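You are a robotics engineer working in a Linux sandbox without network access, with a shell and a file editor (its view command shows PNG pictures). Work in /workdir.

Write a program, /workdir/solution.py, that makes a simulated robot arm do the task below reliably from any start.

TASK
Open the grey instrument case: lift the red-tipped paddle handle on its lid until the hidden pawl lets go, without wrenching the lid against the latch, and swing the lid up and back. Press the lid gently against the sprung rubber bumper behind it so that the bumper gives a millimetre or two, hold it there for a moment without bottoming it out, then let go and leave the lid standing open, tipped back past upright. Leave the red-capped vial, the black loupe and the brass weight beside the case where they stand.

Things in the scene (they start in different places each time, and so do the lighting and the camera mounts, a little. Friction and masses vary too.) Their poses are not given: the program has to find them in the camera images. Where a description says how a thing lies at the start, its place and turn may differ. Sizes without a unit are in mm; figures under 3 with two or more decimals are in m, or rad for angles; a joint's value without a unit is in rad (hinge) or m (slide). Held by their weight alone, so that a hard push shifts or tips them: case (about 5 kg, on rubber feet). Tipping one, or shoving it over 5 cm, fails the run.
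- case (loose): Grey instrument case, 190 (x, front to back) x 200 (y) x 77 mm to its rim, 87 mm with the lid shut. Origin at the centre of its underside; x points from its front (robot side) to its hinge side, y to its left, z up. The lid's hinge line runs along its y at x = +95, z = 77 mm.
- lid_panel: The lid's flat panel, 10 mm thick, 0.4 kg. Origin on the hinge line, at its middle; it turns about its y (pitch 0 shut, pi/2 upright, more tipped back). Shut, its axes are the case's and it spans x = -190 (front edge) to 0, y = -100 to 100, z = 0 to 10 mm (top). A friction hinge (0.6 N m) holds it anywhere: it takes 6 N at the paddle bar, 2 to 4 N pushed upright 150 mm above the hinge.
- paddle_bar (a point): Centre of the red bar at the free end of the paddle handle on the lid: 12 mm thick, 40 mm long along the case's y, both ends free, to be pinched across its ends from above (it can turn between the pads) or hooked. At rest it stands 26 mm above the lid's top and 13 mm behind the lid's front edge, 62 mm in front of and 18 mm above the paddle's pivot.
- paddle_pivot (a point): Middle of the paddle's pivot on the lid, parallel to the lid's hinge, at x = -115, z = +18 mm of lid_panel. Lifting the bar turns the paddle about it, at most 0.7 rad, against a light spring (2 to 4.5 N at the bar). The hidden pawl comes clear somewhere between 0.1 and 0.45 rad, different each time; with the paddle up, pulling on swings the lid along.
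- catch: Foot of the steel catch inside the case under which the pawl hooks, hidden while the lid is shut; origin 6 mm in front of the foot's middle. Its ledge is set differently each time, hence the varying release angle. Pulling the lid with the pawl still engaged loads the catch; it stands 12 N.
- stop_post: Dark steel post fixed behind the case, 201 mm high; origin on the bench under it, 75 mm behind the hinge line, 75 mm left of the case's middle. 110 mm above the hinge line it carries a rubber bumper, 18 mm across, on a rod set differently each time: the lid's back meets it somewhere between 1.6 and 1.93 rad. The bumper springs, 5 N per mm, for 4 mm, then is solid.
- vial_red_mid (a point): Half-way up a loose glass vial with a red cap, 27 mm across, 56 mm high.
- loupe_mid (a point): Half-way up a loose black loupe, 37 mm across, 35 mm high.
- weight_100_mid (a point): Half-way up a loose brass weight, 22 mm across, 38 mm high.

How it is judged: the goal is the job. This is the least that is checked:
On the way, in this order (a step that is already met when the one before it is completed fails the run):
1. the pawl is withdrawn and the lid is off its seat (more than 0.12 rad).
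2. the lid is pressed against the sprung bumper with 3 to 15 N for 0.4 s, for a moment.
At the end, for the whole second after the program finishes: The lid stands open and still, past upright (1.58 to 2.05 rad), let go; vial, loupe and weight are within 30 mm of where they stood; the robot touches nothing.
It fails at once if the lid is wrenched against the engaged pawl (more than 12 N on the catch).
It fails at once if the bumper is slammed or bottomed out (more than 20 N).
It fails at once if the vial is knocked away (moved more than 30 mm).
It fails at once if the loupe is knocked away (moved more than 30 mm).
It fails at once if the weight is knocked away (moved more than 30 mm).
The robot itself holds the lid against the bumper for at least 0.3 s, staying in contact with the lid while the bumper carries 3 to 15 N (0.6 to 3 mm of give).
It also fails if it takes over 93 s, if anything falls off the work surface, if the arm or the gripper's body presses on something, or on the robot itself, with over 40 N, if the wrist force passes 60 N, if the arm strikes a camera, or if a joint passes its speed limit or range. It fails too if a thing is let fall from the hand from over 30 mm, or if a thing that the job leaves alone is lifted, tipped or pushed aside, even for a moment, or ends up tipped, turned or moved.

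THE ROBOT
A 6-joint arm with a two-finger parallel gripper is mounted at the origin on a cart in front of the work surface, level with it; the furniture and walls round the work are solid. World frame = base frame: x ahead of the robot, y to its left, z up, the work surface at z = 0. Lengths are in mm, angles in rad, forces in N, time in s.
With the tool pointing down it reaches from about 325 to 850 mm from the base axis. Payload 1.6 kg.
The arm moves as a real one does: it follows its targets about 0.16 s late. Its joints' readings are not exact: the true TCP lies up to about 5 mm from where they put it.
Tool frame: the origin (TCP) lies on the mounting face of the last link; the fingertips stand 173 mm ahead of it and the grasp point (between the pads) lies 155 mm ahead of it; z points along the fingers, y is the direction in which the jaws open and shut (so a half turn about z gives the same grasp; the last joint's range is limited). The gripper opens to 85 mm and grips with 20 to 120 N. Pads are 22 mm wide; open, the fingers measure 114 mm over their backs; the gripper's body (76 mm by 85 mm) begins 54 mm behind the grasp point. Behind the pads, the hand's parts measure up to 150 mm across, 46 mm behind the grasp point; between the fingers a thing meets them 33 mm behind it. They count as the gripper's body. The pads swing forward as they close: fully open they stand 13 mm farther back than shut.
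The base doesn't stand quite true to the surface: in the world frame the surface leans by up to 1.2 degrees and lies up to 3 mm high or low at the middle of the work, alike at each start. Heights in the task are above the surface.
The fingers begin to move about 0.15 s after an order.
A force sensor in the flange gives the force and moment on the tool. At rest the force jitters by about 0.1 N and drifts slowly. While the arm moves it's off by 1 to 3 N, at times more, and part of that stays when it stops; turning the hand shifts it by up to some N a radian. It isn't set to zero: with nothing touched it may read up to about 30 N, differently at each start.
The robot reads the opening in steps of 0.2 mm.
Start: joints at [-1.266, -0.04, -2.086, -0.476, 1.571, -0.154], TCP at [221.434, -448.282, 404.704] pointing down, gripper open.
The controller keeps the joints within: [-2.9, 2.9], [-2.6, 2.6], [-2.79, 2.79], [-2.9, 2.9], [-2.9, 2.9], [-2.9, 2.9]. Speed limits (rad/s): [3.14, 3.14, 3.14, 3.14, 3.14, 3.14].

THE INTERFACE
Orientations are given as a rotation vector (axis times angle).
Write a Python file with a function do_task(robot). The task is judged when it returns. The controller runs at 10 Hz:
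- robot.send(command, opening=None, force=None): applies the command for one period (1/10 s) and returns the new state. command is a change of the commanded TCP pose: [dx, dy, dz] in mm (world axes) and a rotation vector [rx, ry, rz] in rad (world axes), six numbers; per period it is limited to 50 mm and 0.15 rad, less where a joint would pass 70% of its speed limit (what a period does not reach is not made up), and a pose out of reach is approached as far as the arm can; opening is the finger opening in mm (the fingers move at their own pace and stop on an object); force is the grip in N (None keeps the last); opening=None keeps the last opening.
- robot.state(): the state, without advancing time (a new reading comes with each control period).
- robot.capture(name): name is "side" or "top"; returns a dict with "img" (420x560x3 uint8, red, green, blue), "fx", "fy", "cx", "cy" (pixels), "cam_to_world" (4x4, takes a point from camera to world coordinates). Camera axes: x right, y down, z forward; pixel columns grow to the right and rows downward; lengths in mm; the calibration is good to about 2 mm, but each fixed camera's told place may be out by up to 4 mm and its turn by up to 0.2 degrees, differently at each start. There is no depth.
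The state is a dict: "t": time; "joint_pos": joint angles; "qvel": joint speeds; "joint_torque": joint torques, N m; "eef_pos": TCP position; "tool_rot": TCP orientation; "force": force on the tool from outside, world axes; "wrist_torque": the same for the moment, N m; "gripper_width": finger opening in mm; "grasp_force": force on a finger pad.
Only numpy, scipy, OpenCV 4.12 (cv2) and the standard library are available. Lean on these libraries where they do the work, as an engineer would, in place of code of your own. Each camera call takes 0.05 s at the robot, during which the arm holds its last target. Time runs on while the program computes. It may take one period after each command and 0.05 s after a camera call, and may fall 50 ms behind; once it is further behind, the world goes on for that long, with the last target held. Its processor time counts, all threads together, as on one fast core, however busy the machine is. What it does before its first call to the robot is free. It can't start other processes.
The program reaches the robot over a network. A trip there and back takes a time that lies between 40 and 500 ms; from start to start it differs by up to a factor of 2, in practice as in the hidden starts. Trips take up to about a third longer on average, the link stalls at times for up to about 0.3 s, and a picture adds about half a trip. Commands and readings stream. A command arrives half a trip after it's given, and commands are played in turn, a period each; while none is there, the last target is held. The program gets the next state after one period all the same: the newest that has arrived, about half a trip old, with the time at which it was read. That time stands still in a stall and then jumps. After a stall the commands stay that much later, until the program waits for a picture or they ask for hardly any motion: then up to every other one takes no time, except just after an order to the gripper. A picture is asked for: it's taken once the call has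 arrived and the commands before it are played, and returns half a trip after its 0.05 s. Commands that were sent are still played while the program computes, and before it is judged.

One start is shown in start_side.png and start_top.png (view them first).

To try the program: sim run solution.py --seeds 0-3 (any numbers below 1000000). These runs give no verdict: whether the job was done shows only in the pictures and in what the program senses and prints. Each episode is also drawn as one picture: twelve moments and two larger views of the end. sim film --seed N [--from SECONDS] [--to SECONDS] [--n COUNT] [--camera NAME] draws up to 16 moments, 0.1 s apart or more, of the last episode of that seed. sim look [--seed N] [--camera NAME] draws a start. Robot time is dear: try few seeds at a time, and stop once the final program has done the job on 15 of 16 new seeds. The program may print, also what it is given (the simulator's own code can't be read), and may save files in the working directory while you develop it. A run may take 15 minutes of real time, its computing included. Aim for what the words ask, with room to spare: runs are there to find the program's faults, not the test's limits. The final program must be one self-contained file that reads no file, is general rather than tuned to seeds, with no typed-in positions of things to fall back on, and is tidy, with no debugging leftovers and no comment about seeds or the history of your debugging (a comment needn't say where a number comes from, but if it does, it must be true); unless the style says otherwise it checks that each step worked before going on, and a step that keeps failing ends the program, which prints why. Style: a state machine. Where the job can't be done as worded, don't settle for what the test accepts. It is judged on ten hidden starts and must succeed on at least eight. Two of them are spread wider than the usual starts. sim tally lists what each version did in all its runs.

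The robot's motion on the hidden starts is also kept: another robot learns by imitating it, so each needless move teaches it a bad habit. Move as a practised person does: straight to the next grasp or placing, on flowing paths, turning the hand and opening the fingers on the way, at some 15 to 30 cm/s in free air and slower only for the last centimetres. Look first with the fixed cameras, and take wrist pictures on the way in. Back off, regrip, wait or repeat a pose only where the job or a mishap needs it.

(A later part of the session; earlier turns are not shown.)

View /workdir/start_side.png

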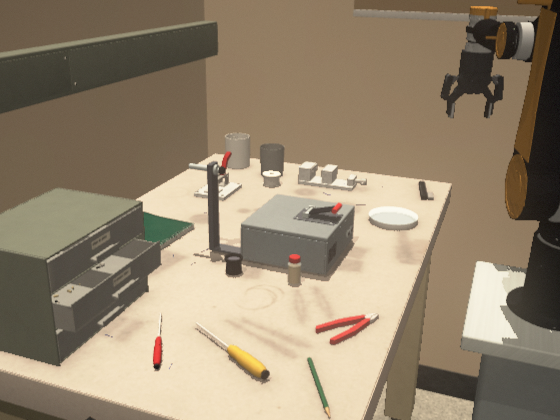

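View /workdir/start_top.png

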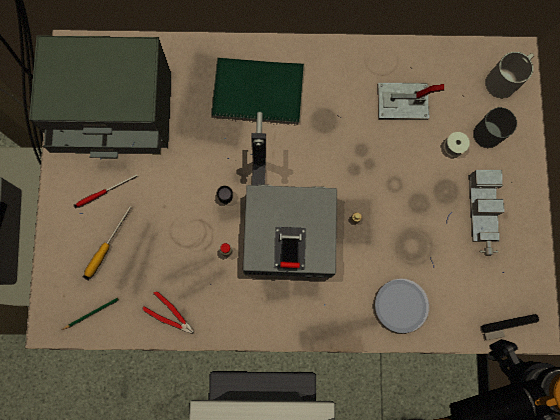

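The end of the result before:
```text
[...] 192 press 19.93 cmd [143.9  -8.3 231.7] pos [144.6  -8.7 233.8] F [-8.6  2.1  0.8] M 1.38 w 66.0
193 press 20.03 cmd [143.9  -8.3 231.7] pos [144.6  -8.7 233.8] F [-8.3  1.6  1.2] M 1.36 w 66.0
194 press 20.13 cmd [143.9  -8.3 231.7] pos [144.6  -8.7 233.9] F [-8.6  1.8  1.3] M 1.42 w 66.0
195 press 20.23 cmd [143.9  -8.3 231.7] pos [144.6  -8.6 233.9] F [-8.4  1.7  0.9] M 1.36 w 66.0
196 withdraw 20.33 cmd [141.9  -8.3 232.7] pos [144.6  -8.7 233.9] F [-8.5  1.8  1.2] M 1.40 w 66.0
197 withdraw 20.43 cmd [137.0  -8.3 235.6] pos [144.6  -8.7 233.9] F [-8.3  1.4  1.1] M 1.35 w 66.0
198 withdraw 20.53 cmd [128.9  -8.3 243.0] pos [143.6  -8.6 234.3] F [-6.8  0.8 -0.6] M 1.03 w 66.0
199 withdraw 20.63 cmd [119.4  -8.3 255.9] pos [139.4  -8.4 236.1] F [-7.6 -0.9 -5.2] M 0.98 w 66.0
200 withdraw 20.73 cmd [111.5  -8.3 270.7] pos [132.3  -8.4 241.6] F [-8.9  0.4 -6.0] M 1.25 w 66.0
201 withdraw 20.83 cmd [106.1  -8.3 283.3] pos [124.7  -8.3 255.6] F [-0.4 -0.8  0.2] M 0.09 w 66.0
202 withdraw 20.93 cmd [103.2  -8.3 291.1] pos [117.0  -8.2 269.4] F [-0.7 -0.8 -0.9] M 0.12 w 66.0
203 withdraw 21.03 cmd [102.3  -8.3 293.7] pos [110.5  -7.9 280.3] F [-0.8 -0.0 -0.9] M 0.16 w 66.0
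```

```bash
cd /workdir; python3 - <<'E'
import pickle,numpy as np
from scipy.spatial.transform import Rotation as Ro
np.set_printoptions(suppress=True,linewidth=200,precision=3,floatmode='fixed',sign=' ')
d=pickle.load(open('dev/log_5504.pkl','rb'));R=Ro.from_euler('xyz',d['info']['pose'][3:]).as_matrix(); o=d['info']['pose'][:3];z=d['info']['descend']['zero']
for i,(c,s,t) in enumerate(d['log']):
    if i>26 and (i<116 and i%2==0 or i%8==0 or i>195):
        a=Ro.from_rotvec(s['tool_rot']).apply([0,0,158.]); print(i,t,'%.1f %.1f %.1f'%tuple((s['eef_pos']+a-o)@R),'defl %.1f %.1f'%tuple((a@R)[:2]),'F %.1f'%((s['force']-z)@R)[0],s['joint_pos'],s['joint_torque'][3:])
E
sim film --seed 0 --from 11 --to 21.5 --n 4 --camera side
```

View /workdir/pics/film_13_0.png

```text
28 pinch -88.0 0.3 116.8 defl 0.7 0.3 F -0.8 [-0.445  0.089 -2.464 -0.988  1.547 -0.501] [-5.187 -0.361 -0.351]
30 pinch -88.7 -1.2 112.1 defl 0.6 -0.0 F -0.6 [-0.448  0.105 -2.470 -1.011  1.545 -0.503] [-5.077 -0.115 -0.334]
32 pinch -88.8 -3.3 112.6 defl 0.7 -1.2 F -0.7 [-0.450  0.106 -2.470 -1.016  1.539 -0.505] [-3.421  1.659 -0.326]
34 unlatch -88.9 -3.5 112.6 defl 0.7 -1.0 F -0.7 [-0.450  0.106 -2.470 -1.016  1.540 -0.507] [-1.837  1.399 -0.281]
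36 unlatch -88.3 -3.6 115.1 defl 0.1 -0.4 F 4.3 [-0.451  0.097 -2.461 -0.993  1.541 -0.507] [-3.003  0.928 -0.179]
38 unlatch -86.5 -4.0 120.0 defl -0.4 0.0 F 2.2 [-0.450  0.083 -2.448 -0.961  1.542 -0.507] [-4.056  0.526  0.336]
40 unlatch -82.6 -4.3 126.8 defl -0.3 0.1 F -6.6 [-0.446  0.070 -2.430 -0.930  1.543 -0.501] [-5.051  1.323  0.358]
42 unlatch -78.0 -4.6 133.0 defl -0.2 0.1 F -8.5 [-0.441  0.061 -2.412 -0.903  1.543 -0.497] [-5.087  1.203  0.327]
44 unlatch -73.2 -4.8 138.2 defl -0.2 0.1 F -9.0 [-0.436  0.056 -2.392 -0.879  1.543 -0.491] [-5.137  1.203  0.341]
46 swing -68.0 -4.9 142.9 defl -0.2 0.1 F -6.8 [-0.431  0.055 -2.372 -0.858  1.543 -0.485] [-5.096  1.112  0.332]
48 swing -64.1 -5.0 148.8 defl 0.0 0.2 F -5.2 [-0.427  0.048 -2.355 -0.835  1.544 -0.481] [-5.163  1.213  0.353]
50 swing -59.3 -5.2 157.6 defl 0.3 0.2 F -5.4 [-0.422  0.036 -2.332 -0.801  1.545 -0.477] [-5.143  1.206  0.323]
52 swing -50.6 -5.6 172.2 defl 0.5 0.1 F -4.6 [-0.413  0.021 -2.290 -0.744  1.545 -0.468] [-5.117  1.259  0.334]
54 swing -33.6 -6.2 194.4 defl 0.7 0.0 F -4.8 [-0.397  0.016 -2.212 -0.662  1.545 -0.453] [-5.146  1.220  0.345]
56 swing -9.9 -7.0 217.6 defl 1.2 -0.2 F -7.0 [-0.377  0.034 -2.113 -0.585  1.545 -0.434] [-4.836  1.190  0.371]
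58 swing 17.8 -7.6 234.8 defl 1.4 -0.2 F -7.2 [-0.355  0.078 -2.009 -0.525  1.545 -0.412] [-4.607  1.143  0.372]
60 swing 48.6 -8.2 246.2 defl 1.6 -0.3 F -8.4 [-0.334  0.140 -1.903 -0.482  1.545 -0.391] [-4.308  1.102  0.378]
62 swing 80.9 -8.7 251.8 defl 1.9 -0.3 F -6.6 [-0.314  0.214 -1.797 -0.452  1.545 -0.371] [-3.885  1.078  0.327]
64 swing 109.8 -9.0 251.7 defl 2.1 -0.4 F -5.4 [-0.298  0.285 -1.707 -0.434  1.545 -0.356] [-3.446  1.030  0.335]
66 release 122.7 -9.1 248.8 defl 1.8 -0.3 F -4.3 [-0.291  0.321 -1.667 -0.427  1.546 -0.348] [-3.081  0.990  0.347]
68 step_over 124.3 -6.7 245.3 defl 1.0 0.4 F -0.0 [-0.288  0.329 -1.663 -0.425  1.548 -0.346] [-3.220 -0.357  0.338]
70 step_over 123.9 -7.2 246.2 defl 0.3 0.5 F -0.1 [-0.288  0.329 -1.658 -0.416  1.547 -0.345] [-3.493 -0.357  0.334]
72 step_over 120.0 -8.8 264.3 defl 0.5 0.3 F 0.3 [-0.291  0.301 -1.640 -0.371  1.546 -0.345] [-3.248 -0.352 -0.328]
74 step_over 100.0 -9.0 287.2 defl 1.6 -0.1 F -0.3 [-0.302  0.227 -1.669 -0.334  1.546 -0.357] [-2.990 -0.343 -0.345]
76 step_over 66.7 -8.0 289.4 defl 1.1 0.1 F 0.1 [-0.320  0.140 -1.764 -0.339  1.546 -0.376] [-4.993 -0.323 -0.357]
78 step_over 35.2 -8.3 283.0 defl 1.2 -0.0 F -0.3 [-0.342  0.065 -1.868 -0.369  1.546 -0.398] [-4.949 -0.282 -0.332]
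80 step_over 18.1 -8.6 265.6 defl 1.1 0.0 F 1.0 [-0.356  0.039 -1.949 -0.424  1.546 -0.411] [-5.340 -0.251 -0.338]
82 push 16.6 -9.4 248.9 defl 1.1 -0.0 F -2.2 [-0.359  0.057 -1.984 -0.477  1.546 -0.413] [-5.245 -0.164 -0.115]
84 push 26.9 -9.2 240.7 defl 0.5 0.2 F -0.5 [-0.351  0.096 -1.966 -0.493  1.545 -0.406] [-5.118 -0.019  0.341]
86 push 45.2 -9.4 242.7 defl 1.0 -0.5 F -4.2 [-0.338  0.138 -1.914 -0.489  1.542 -0.391] [-2.890  0.424  0.201]
88 push 62.7 -9.6 243.7 defl 0.8 -0.3 F -3.7 [-0.326  0.181 -1.859 -0.475  1.543 -0.380] [-2.935  0.928  0.193]
90 push 80.4 -9.3 244.1 defl 0.7 -0.0 F -4.0 [-0.315  0.224 -1.804 -0.461  1.544 -0.370] [-3.171  1.091  0.191]
92 push 97.3 -9.1 243.4 defl 0.5 0.1 F -4.7 [-0.305  0.267 -1.750 -0.448  1.545 -0.360] [-3.621  1.329  0.185]
94 push 110.0 -8.4 242.2 defl 0.5 0.3 F -3.0 [-0.297  0.299 -1.711 -0.441  1.546 -0.353] [-4.008  1.032  0.229]
96 press 117.6 -8.0 241.2 defl 0.6 0.3 F -3.6 [-0.293  0.319 -1.689 -0.438  1.546 -0.349] [-4.214  0.825  0.255]
98 press 121.2 -8.0 240.8 defl 0.7 0.3 F -3.9 [-0.291  0.328 -1.678 -0.437  1.546 -0.347] [-4.285  0.654  0.267]
100 press 122.8 -8.0 240.6 defl 0.7 0.3 F -4.1 [-0.290  0.332 -1.673 -0.437  1.546 -0.346] [-4.355  0.434  0.285]
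102 press 124.2 -8.1 240.4 defl 0.8 0.3 F -4.0 [-0.289  0.336 -1.669 -0.437  1.546 -0.345] [-4.375  0.227  0.307]
104 press 125.6 -8.2 240.2 defl 0.8 0.2 F -4.1 [-0.289  0.339 -1.665 -0.437  1.546 -0.345] [-4.334  0.008  0.312]
106 press 126.9 -8.2 239.8 defl 0.8 0.3 F -4.6 [-0.288  0.343 -1.661 -0.436  1.546 -0.344] [-4.285 -0.210  0.314]
108 press 128.2 -8.2 239.3 defl 0.8 0.2 F -5.2 [-0.287  0.347 -1.657 -0.436  1.546 -0.343] [-4.396 -0.290  0.319]
110 press 129.4 -8.2 239.0 defl 0.7 0.2 F -6.5 [-0.287  0.350 -1.654 -0.435  1.546 -0.343] [-4.615 -0.250  0.345]
112 press 130.4 -8.2 238.7 defl 0.7 0.2 F -7.0 [-0.286  0.353 -1.651 -0.435  1.546 -0.342] [-4.680 -0.220  0.339]
114 press 131.1 -8.3 238.4 defl 0.7 0.2 F -7.5 [-0.286  0.355 -1.649 -0.435  1.546 -0.342] [-4.664 -0.236  0.348]
120 press 132.5 -8.3 238.0 defl 0.7 0.2 F -7.8 [-0.285  0.359 -1.644 -0.435  1.546 -0.341] [-4.668 -0.231  0.354]
128 press 134.3 -8.3 237.5 defl 0.7 0.2 F -7.8 [-0.284  0.364 -1.639 -0.435  1.546 -0.340] [-4.651 -0.237  0.338]
136 press 135.8 -8.4 237.0 defl 0.7 0.2 F -7.9 [-0.284  0.368 -1.635 -0.434  1.546 -0.340] [-4.633 -0.236  0.347]
144 press 137.2 -8.4 236.6 defl 0.8 0.2 F -8.0 [-0.283  0.372 -1.630 -0.434  1.546 -0.339] [-4.615 -0.227  0.340]
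152 press 138.7 -8.4 236.2 defl 0.8 0.2 F -7.5 [-0.282  0.376 -1.626 -0.434  1.546 -0.339] [-4.603 -0.233  0.345]
160 press 140.3 -8.4 235.7 defl 0.8 0.2 F -7.8 [-0.282  0.380 -1.622 -0.434  1.546 -0.338] [-4.568 -0.227  0.350]
168 press 141.7 -8.4 235.2 defl 0.8 0.2 F -7.7 [-0.281  0.384 -1.618 -0.434  1.546 -0.338] [-4.514 -0.235  0.347]
176 press 143.2 -8.4 234.7 defl 0.8 0.2 F -7.5 [-0.280  0.389 -1.613 -0.434  1.546 -0.337] [-4.487 -0.235  0.343]
184 press 144.7 -8.5 234.2 defl 0.9 0.1 F -7.4 [-0.279  0.393 -1.609 -0.434  1.546 -0.337] [-4.458 -0.254  0.358]
192 press 145.4 -8.5 233.8 defl 0.8 0.2 F -8.6 [-0.279  0.395 -1.607 -0.434  1.546 -0.337] [-4.582 -0.238  0.345]
196 withdraw 145.4 -8.5 233.9 defl 0.8 0.1 F -8.5 [-0.279  0.395 -1.607 -0.434  1.546 -0.337] [-4.588 -0.210  0.342]
197 withdraw 145.4 -8.5 233.9 defl 0.8 0.1 F -8.3 [-0.279  0.395 -1.607 -0.434  1.546 -0.337] [-4.515 -0.222  0.259]
198 withdraw 144.4 -8.4 234.3 defl 0.8 0.2 F -6.8 [-0.280  0.392 -1.609 -0.433  1.546 -0.337] [-4.679 -0.228 -0.126]
199 withdraw 139.7 -8.2 236.1 defl 0.3 0.2 F -7.6 [-0.281  0.379 -1.620 -0.429  1.545 -0.338] [-5.465  0.135 -0.340]
200 withdraw 132.2 -8.2 241.6 defl -0.1 0.3 F -8.9 [-0.285  0.356 -1.634 -0.416  1.545 -0.341] [-5.696  0.181 -0.352]
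201 withdraw 125.9 -7.9 255.6 defl 1.3 0.4 F -0.4 [-0.288  0.322 -1.641 -0.398  1.548 -0.344] [-3.074  0.182 -0.330]
202 withdraw 118.4 -7.8 269.4 defl 1.4 0.3 F -0.7 [-0.291  0.290 -1.642 -0.368  1.548 -0.348] [-3.013  0.191 -0.340]
203 withdraw 111.6 -7.5 280.3 defl 1.1 0.5 F -0.8 [-0.294  0.263 -1.642 -0.338  1.548 -0.351] [-3.214 -0.033 -0.330]
picture: /workdir/pics/part_1_0.png
```

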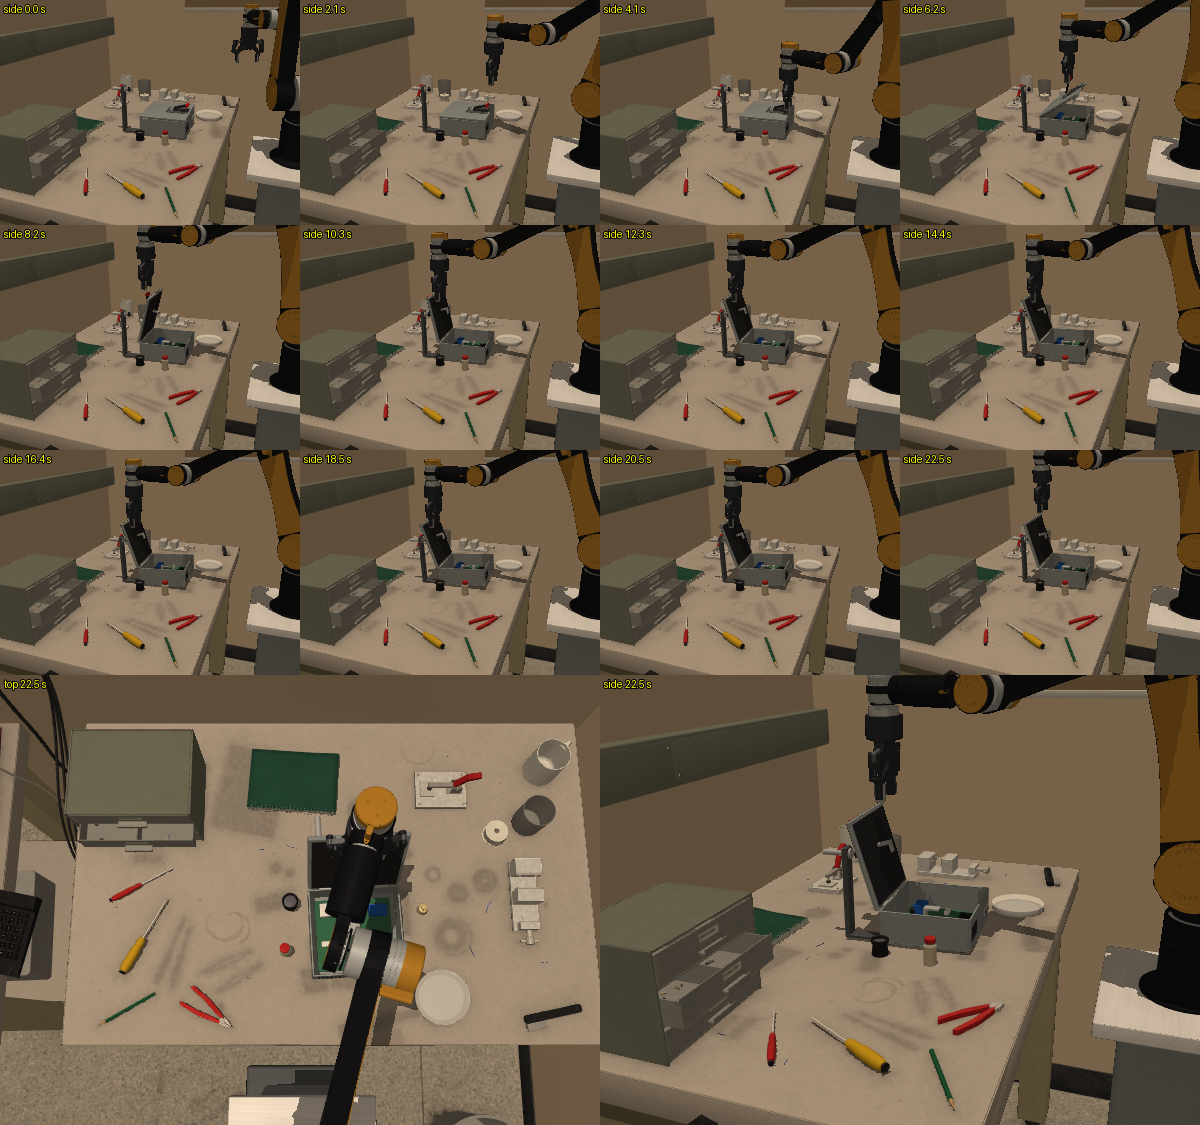

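```bash
cd /workdir; for t in 11.3 12.2 20.0 22.3; do sim film --seed 0 --from $t --to $t --n 1 --camera side; done; ls -t pics | head -5; python3 - <<'E'
import cv2,glob,os
fs=sorted(glob.glob('pics/part*'),key=os.path.getmtime)[-4:]
T=[]
for f in fs:
    im=cv2.imread(f); print(im.shape); k=im.shape[0]/420
    T.append(cv2.resize(im[int(60*k):int(280*k),int(210*k):int(380*k)],(680,880),interpolation=cv2.INTER_CUBIC))
import numpy as np
cv2.imwrite('dev/z.png',np.vstack([np.hstack(T[:2]),np.hstack([T[2],cv2.addWeighted(T[1],.5,T[2],.5,0)])]))
E
```

View /workdir/dev/z.png

```text
picture: /workdir/pics/part_2_0.png
picture: /workdir/pics/part_3_0.png
picture: /workdir/pics/part_4_0.png
picture: /workdir/pics/part_5_0.png
part_5_0.png
part_4_0.png
part_3_0.png
part_2_0.png
part_1_0.png
(450, 1200, 3)
(450, 1200, 3)
(450, 1200, 3)
(450, 1200, 3)
```

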